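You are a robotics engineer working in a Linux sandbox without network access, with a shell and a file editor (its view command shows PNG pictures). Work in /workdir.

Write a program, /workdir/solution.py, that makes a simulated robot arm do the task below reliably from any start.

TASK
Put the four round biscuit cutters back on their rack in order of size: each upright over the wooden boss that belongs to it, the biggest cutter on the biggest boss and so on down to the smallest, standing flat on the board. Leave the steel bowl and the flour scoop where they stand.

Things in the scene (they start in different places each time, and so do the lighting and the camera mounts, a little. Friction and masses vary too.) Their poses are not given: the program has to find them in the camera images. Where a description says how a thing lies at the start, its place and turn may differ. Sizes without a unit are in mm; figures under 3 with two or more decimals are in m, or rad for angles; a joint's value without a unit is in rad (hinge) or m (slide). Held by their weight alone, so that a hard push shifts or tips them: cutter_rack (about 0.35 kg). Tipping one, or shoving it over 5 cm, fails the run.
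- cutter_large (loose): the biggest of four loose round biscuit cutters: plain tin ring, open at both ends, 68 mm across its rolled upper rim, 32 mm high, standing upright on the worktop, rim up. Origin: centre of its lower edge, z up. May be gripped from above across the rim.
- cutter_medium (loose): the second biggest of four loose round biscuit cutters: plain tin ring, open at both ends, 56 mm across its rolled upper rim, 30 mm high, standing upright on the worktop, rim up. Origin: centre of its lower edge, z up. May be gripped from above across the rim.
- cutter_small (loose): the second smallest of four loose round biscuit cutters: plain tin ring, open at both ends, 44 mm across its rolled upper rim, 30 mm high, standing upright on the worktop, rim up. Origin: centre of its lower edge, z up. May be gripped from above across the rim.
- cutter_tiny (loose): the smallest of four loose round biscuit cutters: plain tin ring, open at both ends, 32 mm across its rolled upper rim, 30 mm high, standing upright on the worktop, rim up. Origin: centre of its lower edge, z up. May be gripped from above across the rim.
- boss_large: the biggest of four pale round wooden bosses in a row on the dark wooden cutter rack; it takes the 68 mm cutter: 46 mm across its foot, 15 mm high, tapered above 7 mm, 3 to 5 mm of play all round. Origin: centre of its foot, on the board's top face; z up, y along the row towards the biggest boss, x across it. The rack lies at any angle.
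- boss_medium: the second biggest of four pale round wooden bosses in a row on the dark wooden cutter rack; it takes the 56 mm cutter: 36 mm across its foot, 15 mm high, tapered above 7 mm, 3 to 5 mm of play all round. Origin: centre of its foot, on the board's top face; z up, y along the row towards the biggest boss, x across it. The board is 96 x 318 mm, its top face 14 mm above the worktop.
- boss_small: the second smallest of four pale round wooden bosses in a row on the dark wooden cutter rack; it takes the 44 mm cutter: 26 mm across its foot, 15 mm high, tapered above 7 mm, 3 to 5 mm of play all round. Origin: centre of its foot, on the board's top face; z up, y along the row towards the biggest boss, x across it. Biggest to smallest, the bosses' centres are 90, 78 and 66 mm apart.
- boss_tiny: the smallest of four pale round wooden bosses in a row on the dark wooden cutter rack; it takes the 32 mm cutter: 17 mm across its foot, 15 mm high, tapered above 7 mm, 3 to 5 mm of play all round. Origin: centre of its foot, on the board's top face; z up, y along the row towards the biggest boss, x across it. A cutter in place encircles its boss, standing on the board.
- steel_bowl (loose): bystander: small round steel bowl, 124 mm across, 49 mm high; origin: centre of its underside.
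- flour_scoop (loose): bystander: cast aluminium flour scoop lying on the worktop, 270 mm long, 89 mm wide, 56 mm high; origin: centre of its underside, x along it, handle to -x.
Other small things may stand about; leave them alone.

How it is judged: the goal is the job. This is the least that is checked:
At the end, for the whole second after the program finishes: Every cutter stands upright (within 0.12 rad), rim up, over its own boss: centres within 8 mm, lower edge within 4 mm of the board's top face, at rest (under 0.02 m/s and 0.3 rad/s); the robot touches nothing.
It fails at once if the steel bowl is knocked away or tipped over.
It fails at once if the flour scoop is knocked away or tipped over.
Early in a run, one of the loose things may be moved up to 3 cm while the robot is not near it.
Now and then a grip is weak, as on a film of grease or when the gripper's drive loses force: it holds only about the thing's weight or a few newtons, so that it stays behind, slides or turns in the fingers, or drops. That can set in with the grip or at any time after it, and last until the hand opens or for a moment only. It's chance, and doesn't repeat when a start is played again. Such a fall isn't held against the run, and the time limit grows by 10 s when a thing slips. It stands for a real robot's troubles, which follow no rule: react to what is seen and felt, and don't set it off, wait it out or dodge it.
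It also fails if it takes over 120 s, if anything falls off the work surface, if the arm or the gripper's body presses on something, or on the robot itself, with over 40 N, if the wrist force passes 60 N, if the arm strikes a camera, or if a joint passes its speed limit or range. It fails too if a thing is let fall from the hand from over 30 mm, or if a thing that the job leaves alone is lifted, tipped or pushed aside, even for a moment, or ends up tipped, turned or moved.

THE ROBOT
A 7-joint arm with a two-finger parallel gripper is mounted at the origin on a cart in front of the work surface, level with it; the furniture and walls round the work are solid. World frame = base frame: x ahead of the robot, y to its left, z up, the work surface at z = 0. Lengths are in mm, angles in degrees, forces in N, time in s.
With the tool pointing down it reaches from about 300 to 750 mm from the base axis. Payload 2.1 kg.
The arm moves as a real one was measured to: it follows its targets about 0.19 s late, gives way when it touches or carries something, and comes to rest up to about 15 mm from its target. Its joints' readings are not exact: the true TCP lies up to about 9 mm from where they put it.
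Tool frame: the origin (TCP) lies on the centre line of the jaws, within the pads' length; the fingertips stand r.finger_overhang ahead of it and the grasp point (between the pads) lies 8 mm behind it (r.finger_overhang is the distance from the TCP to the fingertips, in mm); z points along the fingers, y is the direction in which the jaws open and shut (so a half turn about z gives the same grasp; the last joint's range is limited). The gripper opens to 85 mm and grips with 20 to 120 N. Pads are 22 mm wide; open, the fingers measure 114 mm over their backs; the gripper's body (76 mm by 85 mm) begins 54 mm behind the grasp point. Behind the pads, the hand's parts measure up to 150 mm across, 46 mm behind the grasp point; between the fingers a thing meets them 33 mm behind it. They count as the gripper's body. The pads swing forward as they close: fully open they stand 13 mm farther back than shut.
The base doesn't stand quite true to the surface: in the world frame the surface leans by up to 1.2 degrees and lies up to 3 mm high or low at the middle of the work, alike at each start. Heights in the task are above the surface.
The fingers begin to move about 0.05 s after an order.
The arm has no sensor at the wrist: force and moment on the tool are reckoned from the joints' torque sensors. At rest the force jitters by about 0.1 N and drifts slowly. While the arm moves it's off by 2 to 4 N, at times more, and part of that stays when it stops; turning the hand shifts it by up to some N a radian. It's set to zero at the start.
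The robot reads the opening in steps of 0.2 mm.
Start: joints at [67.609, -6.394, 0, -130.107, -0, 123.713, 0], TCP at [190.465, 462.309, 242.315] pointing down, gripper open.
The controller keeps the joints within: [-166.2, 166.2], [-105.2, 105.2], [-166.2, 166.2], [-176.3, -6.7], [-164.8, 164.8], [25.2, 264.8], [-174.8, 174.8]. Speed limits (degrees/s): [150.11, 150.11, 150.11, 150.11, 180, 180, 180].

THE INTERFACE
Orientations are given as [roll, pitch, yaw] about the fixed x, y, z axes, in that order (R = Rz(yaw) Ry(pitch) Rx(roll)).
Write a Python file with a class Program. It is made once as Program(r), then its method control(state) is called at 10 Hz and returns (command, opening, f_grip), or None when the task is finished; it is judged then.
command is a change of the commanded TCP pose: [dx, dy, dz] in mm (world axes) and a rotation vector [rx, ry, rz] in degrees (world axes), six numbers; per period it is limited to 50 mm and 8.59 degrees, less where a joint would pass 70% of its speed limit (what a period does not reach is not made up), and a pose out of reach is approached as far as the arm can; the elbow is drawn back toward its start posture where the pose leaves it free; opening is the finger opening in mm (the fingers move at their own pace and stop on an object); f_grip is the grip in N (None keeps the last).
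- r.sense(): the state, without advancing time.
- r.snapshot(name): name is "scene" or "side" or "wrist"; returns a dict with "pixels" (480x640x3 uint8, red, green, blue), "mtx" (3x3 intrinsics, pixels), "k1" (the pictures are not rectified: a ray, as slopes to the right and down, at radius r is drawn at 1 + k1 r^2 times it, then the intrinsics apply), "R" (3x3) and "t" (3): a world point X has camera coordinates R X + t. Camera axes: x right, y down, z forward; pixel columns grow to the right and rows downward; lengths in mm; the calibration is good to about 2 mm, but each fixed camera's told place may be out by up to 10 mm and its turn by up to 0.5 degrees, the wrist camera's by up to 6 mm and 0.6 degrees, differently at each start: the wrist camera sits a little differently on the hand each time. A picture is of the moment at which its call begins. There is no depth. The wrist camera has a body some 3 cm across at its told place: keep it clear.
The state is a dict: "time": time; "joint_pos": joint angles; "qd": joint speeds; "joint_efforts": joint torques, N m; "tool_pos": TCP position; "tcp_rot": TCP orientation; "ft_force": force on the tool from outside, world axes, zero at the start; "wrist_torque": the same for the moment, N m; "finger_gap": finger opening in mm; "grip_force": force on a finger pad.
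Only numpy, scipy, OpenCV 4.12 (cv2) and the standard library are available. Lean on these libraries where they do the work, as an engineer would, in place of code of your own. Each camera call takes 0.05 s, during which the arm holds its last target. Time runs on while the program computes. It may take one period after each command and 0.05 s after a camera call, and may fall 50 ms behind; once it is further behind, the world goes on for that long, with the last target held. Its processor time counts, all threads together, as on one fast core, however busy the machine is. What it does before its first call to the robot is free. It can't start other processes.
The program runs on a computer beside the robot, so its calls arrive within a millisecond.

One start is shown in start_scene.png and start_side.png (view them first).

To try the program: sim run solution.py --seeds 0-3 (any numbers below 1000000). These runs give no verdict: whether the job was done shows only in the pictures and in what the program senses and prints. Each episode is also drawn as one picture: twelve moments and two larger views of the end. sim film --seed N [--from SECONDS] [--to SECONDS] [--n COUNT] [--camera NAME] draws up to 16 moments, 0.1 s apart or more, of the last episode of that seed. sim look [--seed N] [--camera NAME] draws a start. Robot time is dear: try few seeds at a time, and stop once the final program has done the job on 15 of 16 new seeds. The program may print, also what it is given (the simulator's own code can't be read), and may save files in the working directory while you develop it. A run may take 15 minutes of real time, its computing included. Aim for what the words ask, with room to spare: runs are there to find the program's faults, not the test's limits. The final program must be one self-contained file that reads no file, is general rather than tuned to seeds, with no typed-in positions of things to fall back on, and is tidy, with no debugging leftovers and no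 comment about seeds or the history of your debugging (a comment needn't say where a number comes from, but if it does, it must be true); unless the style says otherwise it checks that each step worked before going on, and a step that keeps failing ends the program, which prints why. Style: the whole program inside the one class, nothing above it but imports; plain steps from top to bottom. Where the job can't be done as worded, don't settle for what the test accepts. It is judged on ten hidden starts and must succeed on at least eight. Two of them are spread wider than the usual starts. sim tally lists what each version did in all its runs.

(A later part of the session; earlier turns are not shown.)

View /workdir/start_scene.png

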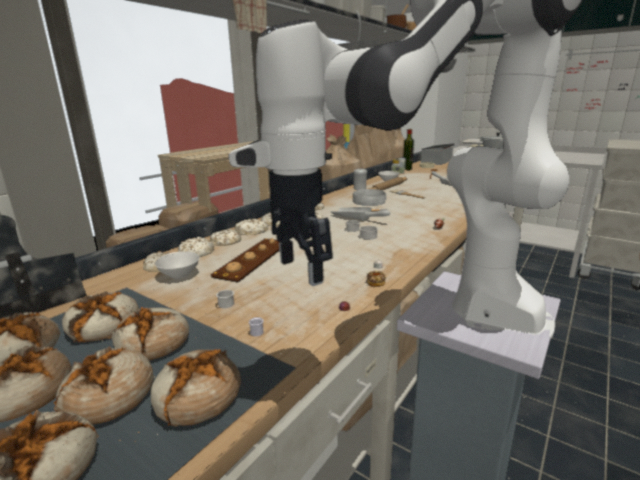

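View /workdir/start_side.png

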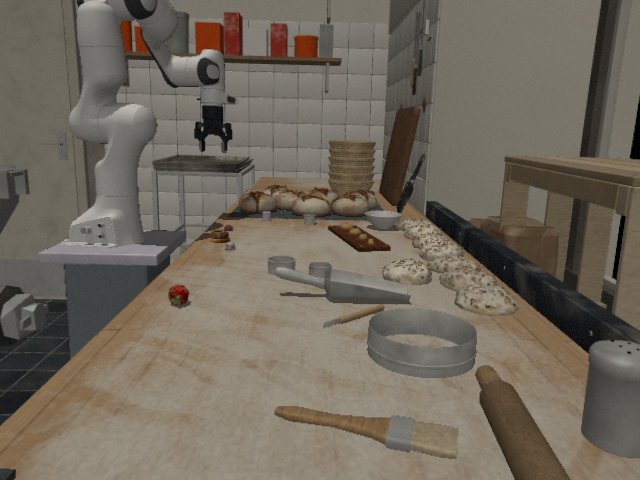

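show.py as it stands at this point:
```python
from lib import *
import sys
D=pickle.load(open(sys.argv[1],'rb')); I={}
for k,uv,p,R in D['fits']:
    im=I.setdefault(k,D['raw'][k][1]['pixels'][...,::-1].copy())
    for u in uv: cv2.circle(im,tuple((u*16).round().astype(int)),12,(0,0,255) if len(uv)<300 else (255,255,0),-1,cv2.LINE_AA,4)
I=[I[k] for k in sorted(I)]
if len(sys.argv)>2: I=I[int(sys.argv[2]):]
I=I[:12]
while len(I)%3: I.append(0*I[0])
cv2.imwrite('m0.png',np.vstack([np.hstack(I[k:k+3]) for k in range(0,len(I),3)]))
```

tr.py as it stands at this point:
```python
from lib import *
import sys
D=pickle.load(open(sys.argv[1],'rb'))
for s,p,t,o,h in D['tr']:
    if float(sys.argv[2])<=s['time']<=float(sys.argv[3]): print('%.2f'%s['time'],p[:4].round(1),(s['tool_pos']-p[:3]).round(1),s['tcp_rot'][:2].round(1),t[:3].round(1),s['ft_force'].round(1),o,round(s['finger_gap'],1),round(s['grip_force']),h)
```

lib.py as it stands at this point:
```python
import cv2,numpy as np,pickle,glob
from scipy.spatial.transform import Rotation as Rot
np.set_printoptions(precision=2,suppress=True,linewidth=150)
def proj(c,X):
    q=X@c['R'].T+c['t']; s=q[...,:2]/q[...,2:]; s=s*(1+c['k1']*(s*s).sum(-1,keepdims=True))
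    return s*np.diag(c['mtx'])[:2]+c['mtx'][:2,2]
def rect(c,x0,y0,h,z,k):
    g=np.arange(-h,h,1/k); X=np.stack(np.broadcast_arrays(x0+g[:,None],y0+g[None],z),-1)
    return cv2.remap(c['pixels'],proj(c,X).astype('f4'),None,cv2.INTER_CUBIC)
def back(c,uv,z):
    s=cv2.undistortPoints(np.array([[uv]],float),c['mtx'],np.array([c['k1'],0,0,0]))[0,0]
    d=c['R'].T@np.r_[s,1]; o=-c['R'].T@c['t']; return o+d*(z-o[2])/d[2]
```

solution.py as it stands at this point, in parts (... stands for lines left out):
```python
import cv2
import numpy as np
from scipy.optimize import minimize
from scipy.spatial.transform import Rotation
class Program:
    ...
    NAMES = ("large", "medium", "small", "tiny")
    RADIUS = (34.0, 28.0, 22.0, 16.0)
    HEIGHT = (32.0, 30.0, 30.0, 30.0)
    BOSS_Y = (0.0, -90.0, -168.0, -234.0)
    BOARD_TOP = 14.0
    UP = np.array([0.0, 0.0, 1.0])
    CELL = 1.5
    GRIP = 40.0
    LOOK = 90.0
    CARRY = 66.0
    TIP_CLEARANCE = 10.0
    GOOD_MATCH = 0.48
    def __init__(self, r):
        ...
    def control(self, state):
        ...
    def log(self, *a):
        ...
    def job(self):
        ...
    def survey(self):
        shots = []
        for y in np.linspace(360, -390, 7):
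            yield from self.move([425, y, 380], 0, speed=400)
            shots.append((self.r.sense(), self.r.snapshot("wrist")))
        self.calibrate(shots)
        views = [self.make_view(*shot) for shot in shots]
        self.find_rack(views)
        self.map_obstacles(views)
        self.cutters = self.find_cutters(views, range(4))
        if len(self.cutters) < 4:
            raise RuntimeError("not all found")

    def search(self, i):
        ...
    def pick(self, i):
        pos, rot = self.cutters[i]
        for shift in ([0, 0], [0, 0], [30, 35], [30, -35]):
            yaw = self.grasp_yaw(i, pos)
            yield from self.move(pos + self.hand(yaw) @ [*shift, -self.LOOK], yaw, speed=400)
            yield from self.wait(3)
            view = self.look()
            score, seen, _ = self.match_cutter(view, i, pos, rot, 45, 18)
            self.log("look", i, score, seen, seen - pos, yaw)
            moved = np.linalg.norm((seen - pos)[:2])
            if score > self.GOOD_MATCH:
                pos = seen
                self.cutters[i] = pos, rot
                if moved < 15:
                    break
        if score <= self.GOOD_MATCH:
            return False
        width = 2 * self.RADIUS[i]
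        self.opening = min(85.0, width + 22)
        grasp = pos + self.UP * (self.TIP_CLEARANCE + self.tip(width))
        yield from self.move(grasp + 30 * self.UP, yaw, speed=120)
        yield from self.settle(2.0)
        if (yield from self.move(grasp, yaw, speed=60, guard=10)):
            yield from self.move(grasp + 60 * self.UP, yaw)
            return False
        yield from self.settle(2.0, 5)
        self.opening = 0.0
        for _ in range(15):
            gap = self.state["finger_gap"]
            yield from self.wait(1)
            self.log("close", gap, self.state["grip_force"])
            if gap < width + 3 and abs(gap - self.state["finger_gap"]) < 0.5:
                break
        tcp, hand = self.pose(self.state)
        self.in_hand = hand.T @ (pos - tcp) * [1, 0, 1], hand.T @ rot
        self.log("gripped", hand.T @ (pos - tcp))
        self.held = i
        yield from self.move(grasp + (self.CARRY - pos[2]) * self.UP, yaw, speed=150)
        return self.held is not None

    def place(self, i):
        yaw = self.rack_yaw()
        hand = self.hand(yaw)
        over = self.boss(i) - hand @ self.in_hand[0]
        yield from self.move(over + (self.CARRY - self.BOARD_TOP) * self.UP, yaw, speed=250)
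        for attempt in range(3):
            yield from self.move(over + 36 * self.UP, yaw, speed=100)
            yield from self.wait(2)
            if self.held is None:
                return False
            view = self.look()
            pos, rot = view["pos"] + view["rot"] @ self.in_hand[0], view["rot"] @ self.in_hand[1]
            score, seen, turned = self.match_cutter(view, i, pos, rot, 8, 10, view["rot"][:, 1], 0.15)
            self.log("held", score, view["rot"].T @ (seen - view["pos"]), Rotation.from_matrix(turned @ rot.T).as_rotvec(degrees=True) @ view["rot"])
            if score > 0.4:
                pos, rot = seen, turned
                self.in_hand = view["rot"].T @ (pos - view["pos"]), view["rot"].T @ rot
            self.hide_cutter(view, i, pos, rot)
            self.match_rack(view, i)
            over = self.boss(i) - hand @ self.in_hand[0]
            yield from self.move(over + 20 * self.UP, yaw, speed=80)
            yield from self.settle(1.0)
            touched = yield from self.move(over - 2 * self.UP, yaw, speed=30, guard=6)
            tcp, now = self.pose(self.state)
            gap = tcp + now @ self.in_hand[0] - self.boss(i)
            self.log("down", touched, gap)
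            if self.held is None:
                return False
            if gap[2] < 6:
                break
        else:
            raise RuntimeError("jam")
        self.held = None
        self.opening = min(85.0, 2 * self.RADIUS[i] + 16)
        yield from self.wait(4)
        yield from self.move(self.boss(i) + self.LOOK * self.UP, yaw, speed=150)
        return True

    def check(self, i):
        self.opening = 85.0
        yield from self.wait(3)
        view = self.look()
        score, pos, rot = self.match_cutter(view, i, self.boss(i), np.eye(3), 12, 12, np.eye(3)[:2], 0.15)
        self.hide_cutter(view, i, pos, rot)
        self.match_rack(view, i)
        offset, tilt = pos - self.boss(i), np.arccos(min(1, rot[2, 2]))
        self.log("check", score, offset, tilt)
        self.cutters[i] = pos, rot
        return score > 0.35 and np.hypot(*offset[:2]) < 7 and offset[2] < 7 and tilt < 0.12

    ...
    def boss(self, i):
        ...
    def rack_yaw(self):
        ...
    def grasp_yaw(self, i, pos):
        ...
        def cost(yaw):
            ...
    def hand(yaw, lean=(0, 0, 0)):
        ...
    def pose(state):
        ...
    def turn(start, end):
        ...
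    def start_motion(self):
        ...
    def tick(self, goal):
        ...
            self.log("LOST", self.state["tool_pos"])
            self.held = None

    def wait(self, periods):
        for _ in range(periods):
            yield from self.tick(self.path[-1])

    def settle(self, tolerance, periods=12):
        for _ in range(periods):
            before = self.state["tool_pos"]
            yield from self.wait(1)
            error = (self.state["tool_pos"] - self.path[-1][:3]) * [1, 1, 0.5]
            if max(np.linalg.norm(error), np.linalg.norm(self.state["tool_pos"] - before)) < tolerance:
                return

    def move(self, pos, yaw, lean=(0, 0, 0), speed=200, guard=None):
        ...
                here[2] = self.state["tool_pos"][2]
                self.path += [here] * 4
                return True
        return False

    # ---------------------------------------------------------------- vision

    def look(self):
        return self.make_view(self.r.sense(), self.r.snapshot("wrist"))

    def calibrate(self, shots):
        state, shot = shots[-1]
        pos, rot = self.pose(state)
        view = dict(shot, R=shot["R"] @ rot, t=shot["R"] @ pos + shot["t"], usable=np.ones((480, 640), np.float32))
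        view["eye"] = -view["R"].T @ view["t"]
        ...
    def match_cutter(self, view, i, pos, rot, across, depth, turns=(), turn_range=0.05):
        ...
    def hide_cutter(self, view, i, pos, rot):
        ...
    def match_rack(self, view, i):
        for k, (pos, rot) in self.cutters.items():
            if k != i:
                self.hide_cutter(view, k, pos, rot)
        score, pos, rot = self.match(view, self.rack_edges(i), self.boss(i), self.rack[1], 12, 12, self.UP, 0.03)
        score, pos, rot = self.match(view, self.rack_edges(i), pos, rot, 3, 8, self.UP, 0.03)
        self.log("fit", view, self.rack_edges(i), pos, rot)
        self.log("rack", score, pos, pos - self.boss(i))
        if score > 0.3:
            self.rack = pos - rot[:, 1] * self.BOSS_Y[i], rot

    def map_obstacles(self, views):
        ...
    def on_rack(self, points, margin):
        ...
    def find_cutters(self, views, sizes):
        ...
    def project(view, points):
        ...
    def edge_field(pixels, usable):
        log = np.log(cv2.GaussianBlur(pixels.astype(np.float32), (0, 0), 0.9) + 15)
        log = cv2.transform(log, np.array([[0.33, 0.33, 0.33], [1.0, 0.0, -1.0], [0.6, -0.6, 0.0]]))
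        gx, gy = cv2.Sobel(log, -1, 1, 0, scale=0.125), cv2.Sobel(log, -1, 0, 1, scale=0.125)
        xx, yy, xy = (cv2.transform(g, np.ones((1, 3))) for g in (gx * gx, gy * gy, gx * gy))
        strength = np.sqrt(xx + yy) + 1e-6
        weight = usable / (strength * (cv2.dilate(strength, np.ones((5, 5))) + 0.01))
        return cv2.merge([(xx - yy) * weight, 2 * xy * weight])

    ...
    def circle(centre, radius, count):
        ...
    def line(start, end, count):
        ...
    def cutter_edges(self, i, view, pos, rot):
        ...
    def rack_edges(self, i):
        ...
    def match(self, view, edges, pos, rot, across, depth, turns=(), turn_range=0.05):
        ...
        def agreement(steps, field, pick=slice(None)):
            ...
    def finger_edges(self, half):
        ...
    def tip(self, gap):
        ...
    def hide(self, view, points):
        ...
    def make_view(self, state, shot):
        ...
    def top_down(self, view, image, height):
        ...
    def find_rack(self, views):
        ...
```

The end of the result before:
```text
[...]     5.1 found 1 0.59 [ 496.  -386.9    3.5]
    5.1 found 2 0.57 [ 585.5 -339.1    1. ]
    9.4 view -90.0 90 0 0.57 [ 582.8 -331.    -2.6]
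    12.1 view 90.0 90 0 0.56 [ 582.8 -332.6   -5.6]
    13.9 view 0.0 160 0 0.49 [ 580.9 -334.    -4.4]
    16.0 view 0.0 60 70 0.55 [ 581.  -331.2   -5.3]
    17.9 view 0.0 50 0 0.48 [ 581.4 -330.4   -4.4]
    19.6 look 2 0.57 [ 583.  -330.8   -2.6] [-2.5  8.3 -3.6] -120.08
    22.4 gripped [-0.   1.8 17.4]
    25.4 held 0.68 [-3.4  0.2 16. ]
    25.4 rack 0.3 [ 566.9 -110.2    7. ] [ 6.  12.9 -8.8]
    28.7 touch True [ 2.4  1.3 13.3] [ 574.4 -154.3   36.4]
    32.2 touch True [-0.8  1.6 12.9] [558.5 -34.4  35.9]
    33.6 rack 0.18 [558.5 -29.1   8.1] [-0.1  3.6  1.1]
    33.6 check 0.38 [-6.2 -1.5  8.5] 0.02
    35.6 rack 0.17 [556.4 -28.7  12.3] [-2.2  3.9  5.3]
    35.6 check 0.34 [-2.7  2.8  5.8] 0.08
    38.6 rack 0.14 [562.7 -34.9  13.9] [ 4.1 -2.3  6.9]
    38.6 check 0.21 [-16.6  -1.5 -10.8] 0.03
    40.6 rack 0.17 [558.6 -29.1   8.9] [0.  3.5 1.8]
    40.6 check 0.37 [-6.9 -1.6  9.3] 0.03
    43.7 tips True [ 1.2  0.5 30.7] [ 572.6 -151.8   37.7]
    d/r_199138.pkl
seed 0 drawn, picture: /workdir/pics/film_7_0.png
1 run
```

```bash
cd /workdir; python3 show.py d/r_199138.pkl;  python3 tr.py d/r_199138.pkl 27 33 | cut -c1-150 | awk 'NR%2'
```

View /workdir/m0.png

```text
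27.07 [ 572.  -155.6   43.   -84.3] [ 1.9 -0.7  0.3] [180.   -0.2] [ 9.1 -1.  -0.2] [-0.4 -8.8 -1.1] 0.0 42.0 25 2
27.27 [ 572.  -155.6   43.   -84.3] [ 1.9 -0.5  0.1] [-180.    -0.1] [ 8.2 -0.7 -0.2] [-0.  -8.5 -1.1] 0.0 42.0 25 2
27.47 [ 572.  -155.6   43.   -84.3] [ 1.9 -0.4  0.1] [-180.    -0.1] [ 7.3 -0.5 -0.3] [ 0.  -8.5 -1. ] 0.0 42.0 25 2
27.67 [ 572.  -155.6   41.6  -84.3] [ 1.9 -0.3  1.5] [-180.   -0.] [ 6.3 -0.3 -0.3] [-0.1 -8.4 -1. ] 0.0 42.0 25 2
27.87 [ 572.  -155.6   38.7  -84.3] [ 1.8 -0.2  4.1] [180.  -0.] [ 5.4 -0.2 -0.3] [-0.2 -8.2 -0.5] 0.0 42.0 25 2
28.07 [ 572.  -155.6   35.8  -84.3] [1.9 0.7 5.8] [180.   0.] [ 4.5 -0.4 -0.8] [-0.3 -7.7  0.7] 0.0 42.0 25 2
28.27 [ 572.  -155.6   32.9  -84.3] [2.3 2.1 6.6] [-180.     0.1] [ 3.4 -1.3 -1.9] [-0.6 -7.4  0.9] 0.0 42.0 25 2
28.47 [ 572.  -155.6   30.   -84.3] [2.3 1.7 6.5] [-179.9    0. ] [ 2.2 -2.3 -2.9] [-0.3 -6.5  4.5] 0.0 41.6 41 2
28.67 [ 572.  -155.6   38.2  -84.3] [ 2.4  1.3 -1.9] [-179.8   -0. ] [ 1.  -3.  -3.8] [ 0.4 -5.9  5.1] 0.0 41.6 41 2
28.92 [ 572.  -155.6   47.5  -84.3] [  2.5   1.2 -11.3] [-179.7   -0.1] [-0.2 -3.6 -3.6] [-0.6 -5.3  5.6] 0.0 41.6 41 2
29.12 [ 572.  -155.6   53.   -84.3] [  2.7  -1.  -15.3] [-179.5   -0.2] [-1.6 -3.5 -2.3] [ 0.2 -7.9  0.7] 0.0 41.6 41 2
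29.32 [ 570.2 -138.5   53.   -84.3] [  4.5 -22.  -13.3] [-179.4   -0.4] [-2.9 -1.5  2.8] [ 0.2 -8.2 -1.4] 0.0 41.6 41 2
29.52 [ 566.5 -104.4   53.   -84.3] [  8.9 -50.5  -9.5] [-179.3   -0.4] [-1.8 -0.9  1.8] [-0.7 -9.6 -0.6] 0.0 41.6 41 2
29.72 [562.9 -70.2  53.  -84.3] [ 10.7 -56.5  -7.2] [-179.6   -0.3] [-1.2 -0.6  1.2] [  0.4 -13.4   3. ] 0.0 41.6 41 2
29.92 [559.8 -41.7  53.  -84.3] [ 11.2 -47.5  -4.9] [-180.    -0.1] [-0.7 -0.4  0.7] [ 0.6 -9.3  0.5] 0.0 41.6 41 2
30.12 [559.2 -36.   51.9 -84.3] [  6.  -16.2  -4.6] [179.4   0.2] [-0.5 -0.2  0.5] [-0.2 -7.2 -0.6] 0.0 41.6 41 2
30.32 [559.2 -36.   46.4 -84.3] [ 1.8  1.5 -0.6] [179.    0.3] [-0.8 -0.6  2.2] [ 0.6 -8.3 -0.5] 0.0 41.6 41 2
30.52 [559.2 -36.   43.  -84.3] [0.4 1.5 1.3] [179.    0.3] [-1.2 -1.4  5.2] [ 1.2 -8.9 -0.5] 0.0 41.6 41 2
30.72 [559.2 -36.   43.  -84.3] [-0.1  0.1 -0.5] [179.4   0.1] [-1.2 -1.7  6.4] [ 0.4 -8.   0.2] 0.0 41.6 41 2
30.92 [559.2 -36.   40.1 -84.3] [ 0.1 -1.   1.5] [179.8   0.1] [-1.2 -1.3  7. ] [-0.  -8.4  0.8] 0.0 41.6 41 2
31.12 [559.2 -36.   37.2 -84.3] [ 0.2 -1.3  3.7] [-180.    0.] [-1.3 -0.7  7.6] [ 0.2 -8.5  0.3] 0.0 41.6 41 2
31.32 [559.2 -36.   34.4 -84.3] [-0.7 -1.2  5.5] [-179.9    0. ] [-1.1 -0.   7.2] [ 1.1 -8.4 -0.4] 0.0 41.6 41 2
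31.52 [559.2 -36.   31.5 -84.3] [-1.6 -0.8  7.4] [-179.9   -0. ] [-0.4  0.4  5.9] [ 0.6 -8.3  0.4] 0.0 41.6 41 2
31.72 [559.2 -36.   28.6 -84.3] [-1.6 -0.2 10. ] [-179.8   -0.1] [0.4 0.6 3.4] [ 0.5 -8.4  1. ] 0.0 41.6 41 2
31.92 [559.2 -36.   25.7 -84.3] [-1.6  0.3 12.1] [-179.7   -0.1] [ 1.2  0.5 -0.2] [ 0.3 -8.2  3.5] 0.0 41.6 41 2
32.12 [559.2 -36.   22.8 -84.3] [-1.1  1.1 13.8] [-179.6   -0.1] [ 1.8  0.  -4.8] [-0.5 -7.8  6.6] 0.0 41.6 41 2
32.37 [559.2 -36.   35.9 -84.3] [-0.9  2.3 -2. ] [-179.5   -0.1] [ 2.2 -0.9 -4.3] [ 0.2 -7.5  1.9] 60 47.4 0 None
32.57 [559.2 -36.   35.9 -84.3] [-3.8 -0.5 -7.2] [179.9  -0.1] [ 4.  -1.1 -0.9] [ 0.1 -8.9 -0.4] 60 60.0 0 None
32.77 [559.1 -35.2  51.2 -84.3] [ -1.1  -2.6 -20.8] [-179.8   -0.2] [ 5.  -0.3  2.1] [-0.6 -8.4  0.8] 60 60.0 0 None
32.97 [558.8 -33.5  81.8 -84.3] [  4.7  -4.6 -46.1] [-179.3   -0.3] [ 3.2 -0.2  1.3] [-0.8 -8.5 -1. ] 60 60.0 0 None
```

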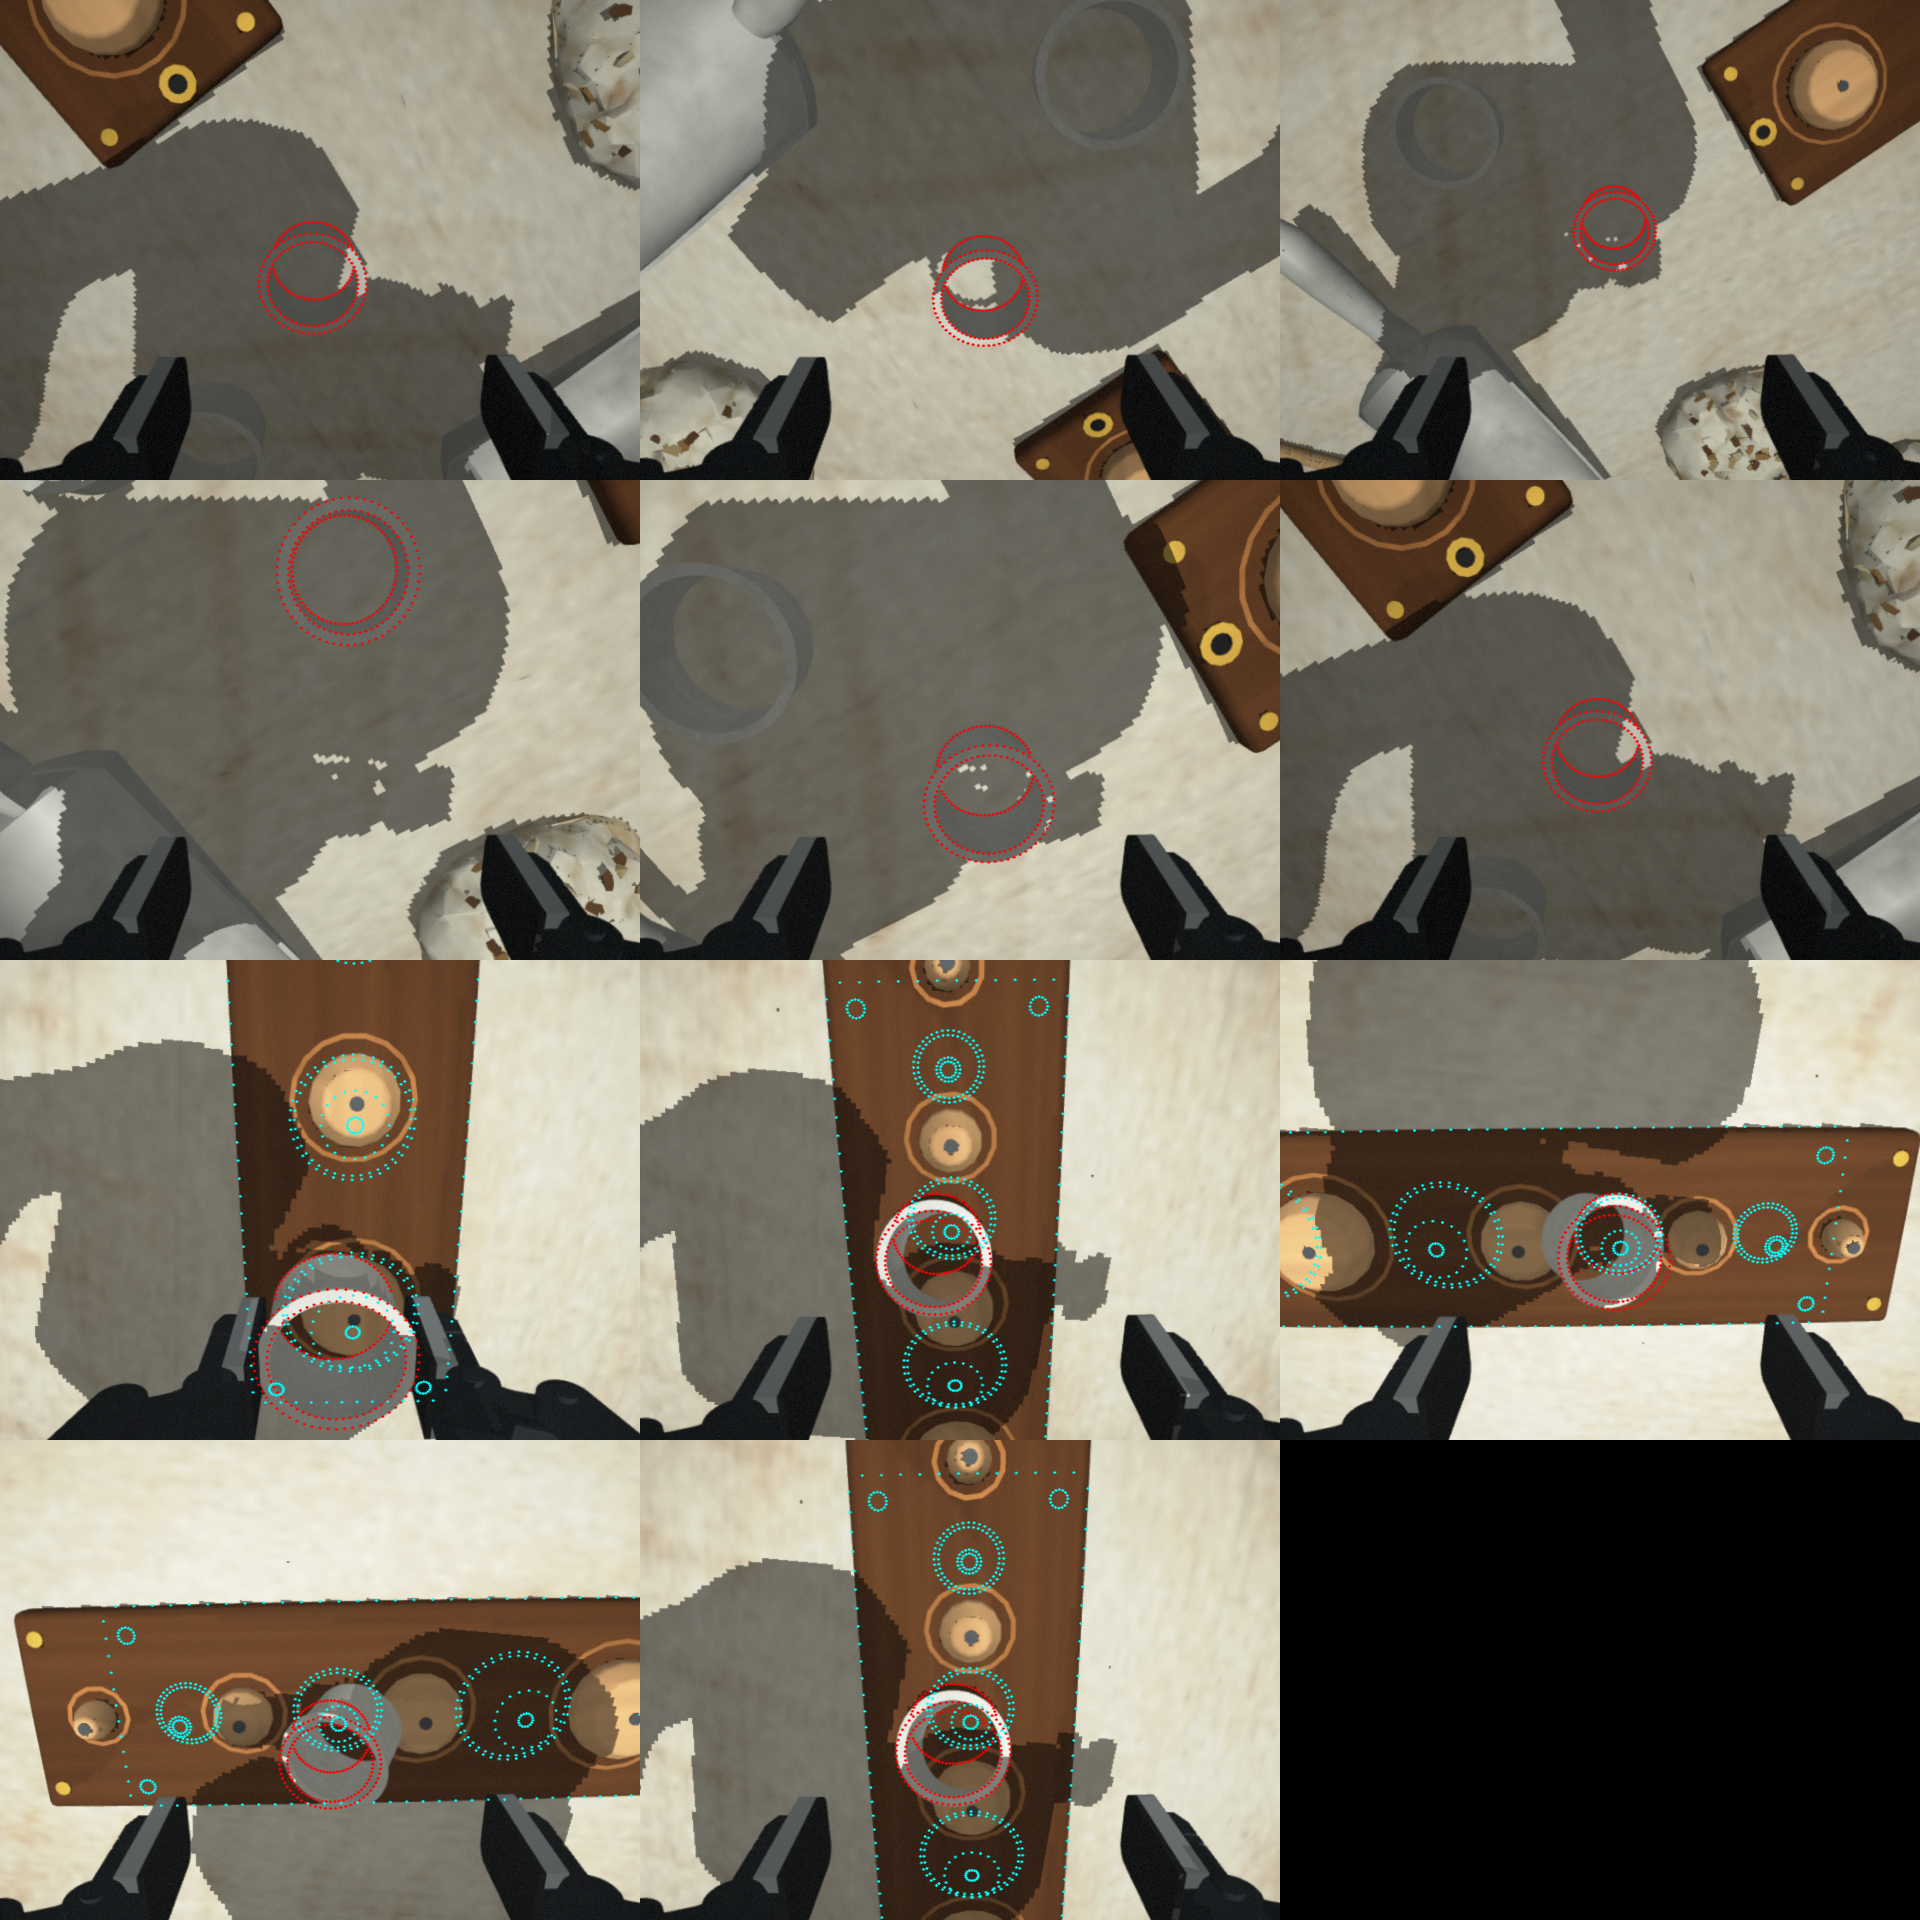

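```bash
cd /workdir; python3 tr.py d/r_199138.pkl 41 44 | cut -c1-150; cat > t5.py <<'E'
from lib import *
from solution import Program
import time
class r: finger_overhang=11
P=Program(r); D=pickle.load(open('d/r_199138.pkl','rb')); P.mount=D['mount']; P.rack=D['rack']
for k in range(len(D['raw'])):
    v=P.make_view(*D['raw'][k]); t=time.time()
    s,p,R=P.match(v,P.rack_edges(1),P.boss(1),P.rack[1],40,12,P.UP,.05)
    s,p,R=P.match(v,P.rack_edges(1),p,R,3,8,P.UP,.03)
    s2,p2,R2=P.match(v,P.rack_edges(1),p,R,3,8,np.eye(3),.03)
    print(k,round(D['raw'][k][0]['time'],1),v['pos'],round(s,2),p,round(s2,2),p2,Rot.from_matrix(R2).as_euler('zyx',degrees=True),round(time.time()-t,2))
E
python3 t5.py
```

```text
41.02 [564.1 -83.9  92.8 -84.3] [-4.4 45.8  3.7] [179.9   0. ] [ 1.  -1.1  4.7] [ 0.1 -7.2 -0.5] 0 51.1 0 None
41.12 [ 565.9 -101.    91.3  -84.3] [-6.5 52.3  5.6] [179.9  -0. ] [ 0.8 -0.9  3.8] [ 0.5 -6.9 -0.5] 0 35.6 0 None
41.22 [ 567.8 -118.1   89.9  -84.3] [-8.5 52.9  7.8] [-180.    -0.2] [ 0.7 -0.7  3. ] [ 0.6 -7.5 -0.6] 0 19.7 0 None
41.32 [ 569.6 -135.2   88.5  -84.3] [-10.1  50.9   9.3] [-179.9   -0.3] [ 0.5 -0.6  2.4] [ 0.9 -8.2 -0.4] 0 4.1 0 None
41.42 [ 570.8 -146.6   87.5  -84.3] [-10.5  43.3   8.9] [-179.8   -0.5] [ 0.4 -0.5  1.9] [ 0.6 -6.9 -0. ] 0 0.0 0 None
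41.52 [ 571.4 -152.3   87.   -84.3] [-9.7 31.1  7.2] [-179.8   -0.7] [ 0.3 -0.4  1.5] [-0.7 -7.8 -1.2] 0 0.0 0 None
41.62 [ 571.4 -152.3   81.5  -84.3] [-8.1 15.5 10.1] [-179.8   -0.8] [ 0.3 -0.3  1.2] [-0.  -8.7 -0.9] 0 0.0 0 None
41.72 [ 571.4 -152.3   70.4  -84.3] [-6.7  4.3 18.7] [-179.9   -0.9] [ 0.2 -0.2  1. ] [-0.3 -8.1  0.1] 0 0.0 0 None
41.82 [ 571.4 -152.3   53.7  -84.3] [-6.  -0.8 32.4] [-180.    -0.9] [ 0.2 -0.2  0.8] [ 0.4 -8.9  0.4] 0 0.0 0 None
41.92 [ 571.4 -152.3   42.6  -84.3] [-7.  -1.1 38. ] [179.6  -0.7] [ 0.1 -0.1  0.6] [ 0.8 -8.4  0.4] 0 0.0 0 None
42.02 [ 571.4 -152.3   37.   -84.3] [-8.3 -0.8 34.1] [179.2  -0.6] [ 0.1 -0.1  0.5] [ 0.3 -7.6 -0.5] 0 0.0 0 None
42.12 [ 571.4 -152.3   37.   -84.3] [-9.1 -0.8 21. ] [179.1  -0.6] [ 0.1 -0.1  0.4] [ 0.  -8.   0.2] 0 0.0 0 None
42.22 [ 571.4 -152.3   37.   -84.3] [-10.1  -0.7   8.1] [178.8  -0.6] [ 0.1 -0.1  0.3] [ 0.6 -8.6 -0. ] 0 0.0 0 None
42.32 [ 571.4 -152.3   37.   -84.3] [-9.7 -0.8  0.9] [178.8  -0.6] [2.5 0.1 0.1] [-1.5 -8.9  2.6] 0 -0.0 1 None
42.42 [ 571.4 -152.3   37.   -84.3] [-7.4 -1.1  2.3] [179.   -0.7] [ 4.3  0.4 -0.5] [-0.2 -8.3 -0.2] 0 0.0 0 None
42.52 [ 571.4 -152.3   37.   -84.3] [-6.9 -0.9  2.2] [179.   -0.6] [ 6.1  0.6 -1. ] [-0.4 -8.4  0.3] 0 0.0 0 None
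42.62 [ 571.4 -152.3   37.   -84.3] [-5.7 -0.2  1.7] [179.2  -0.6] [ 7.5  0.7 -1.5] [-0.3 -8.7 -0. ] 0 0.0 0 None
42.72 [ 571.4 -152.3   37.   -84.3] [-4.1  0.7  1. ] [179.3  -0.5] [ 8.5  0.5 -1.7] [ 0.3 -8.3 -0.5] 0 0.0 0 None
42.82 [ 571.4 -152.3   37.   -84.3] [-2.4  1.   1.1] [179.5  -0.4] [ 9.1  0.3 -2. ] [-0.  -7.4  0.2] 0 0.0 0 None
42.92 [ 571.4 -152.3   37.   -84.3] [-1.1  1.   1. ] [179.7  -0.2] [ 9.4  0.  -2.2] [-0.2 -8.4 -0. ] 0 0.0 0 None
43.02 [ 571.4 -152.3   37.   -84.3] [-0.2  0.9  0.9] [179.9  -0.1] [ 9.4 -0.2 -2.5] [-0.7 -8.2 -0.3] 0 0.0 0 None
43.12 [ 571.4 -152.3   35.5  -84.3] [0.3 0.7 2.4] [180.  -0.] [ 9.4 -0.4 -2.7] [-0.9 -8.6  0.6] 0 0.0 0 None
43.22 [ 571.4 -152.3   34.   -84.3] [0.4 0.7 3.9] [180.    0.1] [ 9.3 -0.5 -2.9] [-1.6 -7.8  2.3] 0 0.0 1 None
43.32 [ 571.4 -152.3   32.5  -84.3] [0.3 0.7 5.3] [-180.     0.1] [ 9.2 -0.7 -3.1] [-1.7 -7.5  3. ] 0 0.0 1 None
43.42 [ 571.4 -152.3   31.   -84.3] [0.3 0.7 6.8] [-180.     0.1] [ 9.1 -0.9 -3.7] [-2.1 -7.3  3.8] 0 0.0 2 None
43.52 [ 571.4 -152.3   29.5  -84.3] [0.6 0.6 8.3] [-179.9    0.1] [ 9.  -1.  -4.6] [-2.1 -7.1  5. ] 0 0.0 3 None
43.62 [ 571.4 -152.3   28.   -84.3] [0.9 0.5 9.7] [-179.9    0.1] [ 8.7 -1.2 -5.9] [-2.5 -7.3  6.2] 0 0.0 3 None
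43.72 [ 571.4 -152.3   37.7  -84.3] [1.2 0.5 0. ] [-179.8    0.1] [ 8.7 -1.2 -5.9] [-3.4 -7.   7.8] 0 0.0 4 None
0 1.2 [399.19 365.85 365.48] 0.0 [ 566.93 -110.2     7.05] 0.0 [ 566.93 -110.2     7.05] [-173.9    0.    -0. ] 0.0
1 1.9 [439.9  275.84 375.62] 0.6 [ 563.84 -120.18   18.73] 0.6 [ 563.8  -120.21   18.92] [-174.52    0.19   -0.12] 0.07
2 2.5 [437.69 146.46 377.03] 0.63 [ 562.22 -121.16   17.32] 0.63 [ 561.96 -120.84   17.84] [-174.47    0.29    0.14] 0.09
3 3.1 [435.76  19.09 377.1 ] 0.61 [ 560.89 -123.1    15.89] 0.61 [ 561.03 -123.09   15.54] [-174.34    0.21   -0.22] 0.08
4 3.8 [ 424.62 -104.58  375.86] 0.59 [ 568.96 -111.8    11.53] 0.6 [ 568.98 -111.72   11.45] [-174.3     0.25   -0.37] 0.07
5 4.5 [ 416.58 -229.39  377.38] 0.58 [ 567.36 -112.55    6.65] 0.59 [ 567.28 -112.56    6.84] [-174.2     0.4    -0.36] 0.07
6 5.1 [ 416.22 -350.78  379.05] 0.6 [ 564.11 -112.98    3.19] 0.6 [ 564.07 -113.      3.18] [-174.08    0.43   -0.03] 0.06
7 9.4 [ 586.69 -339.57   91.87] 0.7 [ 565.4  -104.16   10.16] 0.71 [ 565.43 -104.2    10.3 ] [-174.42   -0.46   -0.03] 0.06
8 12.1 [ 585.01 -338.85   93.02] 0.75 [ 564.34 -105.69    7.67] 0.75 [ 564.24 -105.81    7.9 ] [-173.99    0.26    0.01] 0.04
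9 13.9 [ 585.03 -339.17  160.78] 0.69 [ 563.57 -106.06    5.36] 0.71 [ 563.42 -106.38    5.66] [-174.24    0.73   -0.47] 0.05
10 16.0 [ 648.16 -375.64   59.63] 0.0 [ 566.93 -110.2     7.05] 0.0 [ 566.93 -110.2     7.05] [-173.9    0.    -0. ] 0.0
11 17.9 [ 583.35 -337.68   52.23] 0.68 [ 563.93 -102.75    6.6 ] 0.68 [ 563.91 -102.77    6.58] [-174.36    0.15   -0.05] 0.04
12 19.6 [ 585.35 -338.78   91.32] 0.72 [ 565.32 -104.      9.83] 0.73 [ 565.34 -104.03    9.94] [-174.33   -0.44   -0.02] 0.05
13 25.4 [ 563.53 -164.39   87.2 ] 0.49 [ 566.31 -102.36    7.39] 0.54 [ 566.31 -102.35    8.03] [-174.09    0.74   -0.93] 0.07
14 28.7 [ 574.44 -154.34   36.37] 0.54 [ 566.3  -102.09    8.46] 0.58 [ 566.38 -102.12    8.24] [-173.76    0.54   -0.98] 0.06
15 32.2 [558.46 -34.41  35.92] 0.22 [ 570.51 -132.45   24.54] 0.23 [ 570.49 -132.43   24.74] [-174.31   -0.52   -0.02] 0.11
16 33.6 [566.47 -35.47  95.34] 0.52 [563.06 -69.82  10.32] 0.63 [563.23 -70.1   11.11] [-173.77    0.35   -0.88] 0.13
17 35.6 [557.64 -32.63  98.32] 0.53 [562.72 -71.81  11.45] 0.57 [562.38 -71.62  12.16] [-173.77    0.73   -0.61] 0.16
18 38.6 [558.43 -32.45  96.87] 0.59 [565.31 -71.19  12.16] 0.59 [565.34 -71.16  12.25] [-173.74   -0.18   -0.06] 0.11
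19 40.6 [559.57 -32.6   95.48] 0.62 [563.11 -70.02  11.09] 0.63 [563.26 -70.1   11.46] [-173.78    0.43   -0.71] 0.12
```

```bash
cd /workdir; python3 - <<'E'
from lib import *
D=pickle.load(open('d/r_199138.pkl','rb'))
for st,c in D['raw'][:9]:
    Rt=Rot.from_euler('xyz',st['tcp_rot'],degrees=True).as_matrix()
    print(Rt.T@(-c['R'].T@c['t']-st['tool_pos']),st['qd'])
s=open('solution.py').read()
s=s.replace("self.boss(i), self.rack[1], 12, 12, self.UP, 0.03)","self.boss(i), self.rack[1], 40, 12, self.UP, 0.06)")
s=s.replace("pos, rot, 3, 8, self.UP, 0.03)","pos, rot, 3, 8, np.eye(3), 0.03)").replace("if score > 0.3:\n            self.rack =","if score > 0.4:\n            self.rack =")
s=s.replace("self.rack = pos - rot[:, 1] * self.BOSS_Y[i], rot","rot = Rotation.from_euler(\"z\", np.arctan2(rot[1, 0], rot[0, 0])).as_matrix()\n            self.rack = pos - rot[:, 1] * self.BOSS_Y[i], rot")
open('solution.py','w').write(s)
E
cat > ex3.py <<'E'

W=Program
class Program(W):
    def job(s):
        s.start_motion(); yield from s.survey()
        i=3
        yield from s.pick(i)
        yaw=s.rack_yaw(); hand=s.hand(yaw)
        yield from s.move(s.boss(1)+80*s.UP,yaw); yield from s.settle(1.5)
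        v=s.look(); sc,p,R=s.match_cutter(v,i,v['pos']+v['rot']@s.in_hand[0],np.eye(3),8,10); s.log('held',sc,v['rot'].T@(p-v['pos'])); s.in_hand=v['rot'].T@(p-v['pos']),s.in_hand[1]
        s.hide_cutter(v,i,p,R); s.match_rack(v,1)
        b=(s.boss(0)*.47+s.boss(1)*.53)
        over=b-hand@s.in_hand[0]
        yield from s.move(over+50*s.UP,yaw); yield from s.move(over+20*s.UP,yaw); yield from s.settle(1)
        t=yield from s.move(over-8*s.UP,yaw,speed=15,guard=6); s.log('touch',t,s.state['tool_pos']-over, s.state['tool_pos'])
        v=s.look(); sc,p,R=s.match_cutter(v,i,v['pos']+v['rot']@s.in_hand[0],np.eye(3),8,10);s.log('p',p); s.hide_cutter(v,i,p,R); s.match_rack(v,1)
        yield from s.move(over+60*s.UP,yaw); yield from s.wait(5)
        yield from s.place(i)
        for y2 in (yaw,yaw+90,yaw-90):
            yield from s.move(s.boss(i)+70*s.UP,y2); yield from s.settle(1.5); yield from s.check(i)
E
sed 's/if gap\[2\] < 6:/if gap[2] < 9:/' solution.py | cat - wrap.py ex3.py > dev.py; sim run dev.py --seeds 3
```

```text
[ -79.35    2.64 -130.25] [-14.07  12.8   -6.01  30.28  -0.1  -17.12  29.31]
[ -79.35    2.64 -130.25] [-17.15 -26.04  -8.43 -24.42  -4.18  -0.12 -20.24]
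[ -79.35    2.64 -130.25] [-21.13 -17.68 -11.   -14.13  -5.03  -1.   -26.45]
[ -79.35    2.64 -130.25] [-23.71  -6.01 -12.7   -2.67  -3.39  -0.72 -31.48]
[ -79.35    2.64 -130.25] [-23.09   3.63 -13.25   5.75  -0.14   0.11 -33.8 ]
[ -79.35    2.64 -130.25] [-21.78  21.84 -12.15  19.83   7.38   0.59 -35.37]
[ -79.35    2.64 -130.25] [-26.53  33.89  -5.57  31.11  17.94  -0.03 -35.14]
[ -79.35    2.64 -130.25] [-6.1   0.02  6.47  0.69 -3.91  1.14  1.99]
[ -79.35    2.64 -130.25] [ -0.16  -0.03   0.03  -0.01   0.09  -0.43 -34.43]
seed 3: ran (33.22 s, 1.82 s of it while the program computed)
  peaks (forces smoothed over 0.04 s; joint_speed as a share of its limit): {'wrist_N': 10.47, 'joint_speed': 0.42}
  printed:
    5.1 mount 0.81 [ 2.3  0.4 -2.4]
    5.1 rack0 0.58 [474.9  12.6  10.3]
    5.1 found 1 0.75 [329.6 358.3  -1.1]
    5.1 found 0 0.62 [651.2 280.9   7.6]
    5.1 found 3 0.61 [ 543.1 -321.5   -1. ]
    5.1 found 2 0.61 [ 419.7 -213.     3.6]
    8.2 look 3 0.49 [ 541.6 -313.    -1.5] [-1.5  8.6 -0.6] -60.62
    11.0 gripped [-1.3  0.6 19. ]
    14.7 held 0.54 [-4.   0.5 16. ]
    14.7 rack 0.61 [463.9  37.9  11.9] [-2.1  9.6  1.6]
    18.0 touch True [2.  0.  6.9] [447.3  71.4  34.7]
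    18.0 p [445.1  74.8  18.9]
    18.0 rack 0.59 [463.7  39.7  13.9] [-0.2  1.9  2. ]
    20.8 held 0.47 [-3.6  0.2 16.7] [-0.   0.4 -0. ]
    20.8 rack 0.64 [533.5 -89.2  10.3] [-1.7 -4.  -3.6]
    23.6 down False [0.2 0.5 5.3]
    26.8 rack 0.67 [534.3 -89.2   9.9] [ 0.8 -0.  -0.4]
    26.8 check 0.55 [ 0.7 -1.7  4. ] 0.02
    28.7 rack 0.61 [533.8 -90.4  11.2] [-0.5 -1.2  1.3]
    28.7 check 0.53 [-0.1 -4.1  3.4] 0.03
    31.8 rack 0.61 [536.2 -89.7  11.8] [2.4 0.8 0.7]
    31.8 check 0.56 [ 3.6 -2.4  2.9] 0.02
    d/r_200863.pkl
seed 3 drawn, picture: /workdir/pics/film_8_3.png
1 run
```

```bash
cd /workdir; python3 - <<'E'
s=open('solution.py').read()
a=s.index("        log = np.log(cv2.GaussianBlur(pixels"); b=s.index("        xx, yy, xy =")
s=s[:a]+'''        colour = cv2.transform(cv2.GaussianBlur(pixels.astype(np.float32), (0, 0), 0.9),
                               np.array([[0.33, 0.33, 0.33], [1.0, 0.0, -1.0], [0.6, -0.6, 0.0]]))
        gx, gy = cv2.Sobel(colour, -1, 1, 0, scale=0.125), cv2.Sobel(colour, -1, 0, 1, scale=0.125)
'''+s[b:]
s=s.replace("np.ones((5, 5))) + 0.01))","np.ones((5, 5))) + faint))").replace("        weight = usable /","        faint = 0.3 + 0.008 * cv2.blur(colour[..., 0], (15, 15))\n        weight = usable /")
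s=s.replace('''    def look(self):
''','''    def look(self):
        yield from self.come_to_rest()
''').replace("            yield from self.wait(3)\n            view = self.look()","            view = self.look()").replace("        yield from self.wait(3)\n        view = self.look()","        view = self.look()").replace("view = self.look()","view = yield from self.look()")
s=s.replace('''    def settle(''','''    def come_to_rest(self, speed=15):
        for _ in range(12):
            before = self.state["tool_pos"]
            yield from self.wait(1)
            if np.linalg.norm(self.state["tool_pos"] - before) < 0.1 * speed:
                return

    def settle(''')
s=s.replace("0, speed=400)\n            shots","0, speed=400)\n            yield from self.come_to_rest(100)\n            shots")
s=s.replace("if gap[2] < 6:","if gap[2] < 8:")
open('solution.py','w').write(s)
E
cat solution.py wrap.py > dev.py; sim run dev.py --seeds 0-2
```

```text
seed 0: ran (61.31 s, 1.76 s of it while the program computed)
  peaks (forces smoothed over 0.04 s; joint_speed as a share of its limit): {'wrist_N': 6.99, 'joint_speed': 0.49}
  printed:
    7.1 mount 0.8 [ 6.  -1.3 -1.1]
    7.1 rack0 0.63 [566.4 -94.3  10.7]
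    7.1 found 0 0.73 [552.5 288.1   4.4]
    7.1 found 3 0.63 [393.2 240.8   5.6]
    7.1 found 2 0.6 [ 588.8 -339.6    0.9]
    7.1 found 1 0.6 [ 495.3 -387.1    4.4]
    11.8 look 0 0.71 [544.9 292.8   0.5] [-7.6  4.8 -3.8] -22.46
    14.5 gripped [-1.6  1.9 14.6]
    18.4 held 0.68 [-3.2  0.2 12.1] [ 0. -1. -0.]
    18.4 rack 0.72 [ 574.7 -191.8    9.7] [-3.   9.9 -1. ]
    21.3 down False [-3.8  1.4  3. ]
    23.6 rack 0.8 [ 574.9 -192.4   10.1] [ 0.2 -0.6  0.4]
    23.6 check 0.79 [ 0.4 -0.1  2.4] 0.03
    25.2 look 1 0.58 [ 493.4 -378.8   -1.5] [-1.9  8.3 -5.9] -118.01
    28.1 gripped [-0.4  2.3 17. ]
    31.0 held 0.72 [-3.1  0.4 16.7] [-0.  -0.4  0. ]
    31.0 rack 0.74 [ 566.8 -101.1   10.3] [1.4 1.8 0.2]
    33.8 down False [ 0.8 -0.1  3.3]
    36.1 rack 0.85 [ 566.9 -102.2    9.3] [ 0.1 -1.1 -1. ]
    36.1 check 0.81 [ 1.2 -1.3  4.1] 0.02
    38.3 look 2 0.48 [ 581.9 -332.2   -5.5] [-6.9  7.4 -6.4] 0.03
    41.0 gripped [-1.2 -0.6 19. ]
    44.0 held 0.7 [-2.7  0.2 15.3] [ 0.  -1.9 -0. ]
    44.0 rack 0.75 [559.6 -23.6  11.2] [1.  1.  1.9]
    46.9 down False [ 1.1 -0.2  3.6]
    48.8 rack 0.83 [559.7 -24.2  10.7] [ 0.1 -0.6 -0.5]
    48.8 check 0.79 [ 1.6 -1.9  4. ] 0.03
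    50.2 look 3 0.51 [386.1 250.6   5.8] [-7.1  9.8  0.2] -58.52
    52.9 gripped [-0.1  2.7 17.5]
    55.8 held 0.54 [-3.   0.3 15.3] [0.  0.3 0. ]
    55.8 rack 0.76 [553.6  42.1  12.3] [0.9 0.7 1.6]
    58.6 down True [1.4 1.1 5.7]
    60.0 rack 0.79 [553.5  41.6  11.8] [-0.1 -0.6 -0.5]
    60.0 check 0.57 [ 2.2 -1.1  4.1] 0.01
    All four cutters are on their bosses.
    d/r_203219.pkl
seed 1: ran (58.88 s, 1.57 s of it while the program computed)
  peaks (forces smoothed over 0.04 s; joint_speed as a share of its limit): {'wrist_N': 8.01, 'joint_speed': 0.5}
  printed:
    7.1 mount 0.78 [ 5.1  4.6 -0.3]
    7.1 rack0 0.66 [663.4  45.   12. ]
    7.1 found 0 0.68 [403.9 192.8   4.3]
    7.1 found 1 0.68 [553.  259.3  -0.1]
    7.1 found 2 0.59 [ 601.  -298.9    1.1]
    7.1 found 3 0.57 [ 478.4 -327.9   -2. ]
    10.5 look 3 0.57 [ 471.9 -321.2   -0.5] [-6.5  6.7  1.5] -14.43
    13.1 gripped [-2.2 -0.9 19.4]
    17.0 held 0.57 [-3.6 -0.1 15.7] [-0.  -0.2  0. ]
    17.0 rack 0.78 [701.7 168.9  10.1] [-1.8  4.5 -1.9]
    19.4 down True [-0.8 -0.3  6.4]
    20.8 rack 0.82 [702.3 167.9  10.1] [ 0.5 -1.1 -0. ]
    20.8 check 0.61 [1.3 2.1 2.9] 0.0
    23.5 look 2 0.6 [ 594.2 -294.8   -3.6] [-6.8  4.1 -4.7] -16.44
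    26.1 gripped [-1.  -0.1 18.7]
    29.5 held 0.77 [-2.3  0.1 16.5] [ 0.  -1.8  0. ]
    29.5 rack 0.74 [680.  106.3   9.7] [-1.4  1.  -0.4]
    32.1 down True [-0.9 -0.3  3.8]
    33.5 rack 0.82 [680.5 105.3  10. ] [ 0.5 -1.   0.4]
    33.5 check 0.82 [0.5 0.4 2.9] 0.03
    34.9 look 1 0.71 [551.2 266.1   1.2] [-1.9  6.8  1.3] 15.12
    37.7 gripped [-3.8  1.2 15.6]
    40.5 held 0.79 [-4.5  0.  13.6] [-0.  -1.1 -0. ]
    40.5 rack 0.73 [654.3  32.   10.9] [-1.4  0.7  0.8]
    43.3 down False [-0.1 -0.6  2.3]
    44.8 rack 0.83 [654.6  31.1   9.8] [ 0.3 -0.9 -1.1]
    44.8 check 0.82 [ 0.6 -0.5  3.1] 0.03
    46.5 look 0 0.74 [387.6 176.5   2.6] [-16.2 -16.3  -1.7] 65.52
    47.5 look 0 0.69 [387.  176.9   3. ] [-0.6  0.4  0.5] 54.48
    50.0 gripped [-2.7 -1.5 11.6]
    53.1 held 0.77 [-2.6 -0.3 10.2] [ 0.  -0.8  0. ]
    53.1 rack 0.73 [624.5 -53.3  10.4] [-1.6  1.   0.6]
    56.0 down False [-1.   0.   2.3]
    57.5 rack 0.78 [624.9 -54.   10. ] [ 0.4 -0.7 -0.4]
    57.5 check 0.83 [ 0.1 -0.3  2.5] 0.03
    All four cutters are on their bosses.
    d/r_203052.pkl
seed 2: ran (55.18 s, 1.62 s of it while the program computed)
  peaks (forces smoothed over 0.04 s; joint_speed as a share of its limit): {'wrist_N': 6.12, 'joint_speed': 0.43}
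  printed:
    7.1 mount 0.79 [ 7.2 -0.3  1.2]
    7.1 rack0 0.63 [594.9  52.3  11.7]
    7.1 found 3 0.69 [473.6 307.7   3.3]
    7.1 found 1 0.66 [652.8 309.2  -3.1]
    7.1 found 2 0.63 [ 475.2 -349.1    1.9]
    7.1 found 0 0.62 [ 639.4 -325.9   -0.7]
    10.7 look 0 0.63 [ 632.8 -324.7   -5.4] [-6.7  1.2 -4.7] 12.99
    13.3 gripped [-1.7 -1.4 14.9]
    16.2 held 0.67 [-1.7  0.3 11.1] [ 0.  -2.3  0. ]
    16.2 rack 0.75 [650.1 -34.7  10. ] [-3.6  3.6 -1.8]
    19.1 down False [ 0.1 -0.3 -1. ]
    21.4 rack 0.81 [650.8 -35.2  10.1] [ 0.6 -0.5  0.2]
    21.4 check 0.8 [ 1.1 -1.9  2.1] 0.02
    24.4 look 1 0.77 [653.7 311.4  -0.9] [0.9 2.2 2.2] 95.35
    26.9 gripped [-0.7 -1.5 15.5]
    30.7 held 0.77 [-0.8  0.1 12.9] [ 0.  -1.6  0. ]
    30.7 rack 0.75 [602.1  41.   12.2] [0.9 1.1 2. ]
    33.5 down False [ 0.9 -0.1  2. ]
    35.4 rack 0.81 [602.5  41.1  10.2] [ 0.4  0.2 -1.9]
    35.4 check 0.83 [ 1.8 -1.6  3.7] 0.02
    37.9 look 2 0.71 [ 473.5 -344.5   -1.2] [-1.7  4.6 -3.1] -116.3
    40.5 gripped [-0.2  1.4 18.3]
    44.2 held 0.78 [-3.1  0.3 17.2] [-0.  -0.6 -0. ]
    44.2 rack 0.76 [559.9 108.7  12.6] [0.4 2.5 2.3]
    46.5 down False [1.3 0.2 2.4]
    48.2 rack 0.8 [560.5 107.8  12. ] [ 0.7 -0.9 -0.6]
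    48.2 check 0.85 [ 1.7 -0.   3.2] 0.03
    50.5 look 3 0.54 [468.  307.5  -0.1] [-5.7 -0.2 -3.4] 73.01
    53.2 gripped [-1.1 -0.2 18.9]
    53.9 LOST [475.9 311.7  63.3]
    Stopped: lost
    d/r_203749.pkl
seed 0 drawn, picture: /workdir/pics/film_11_0.png
seed 1 drawn, picture: /workdir/pics/film_11_1.png
seed 2 drawn, picture: /workdir/pics/film_11_2.png
3 run
```

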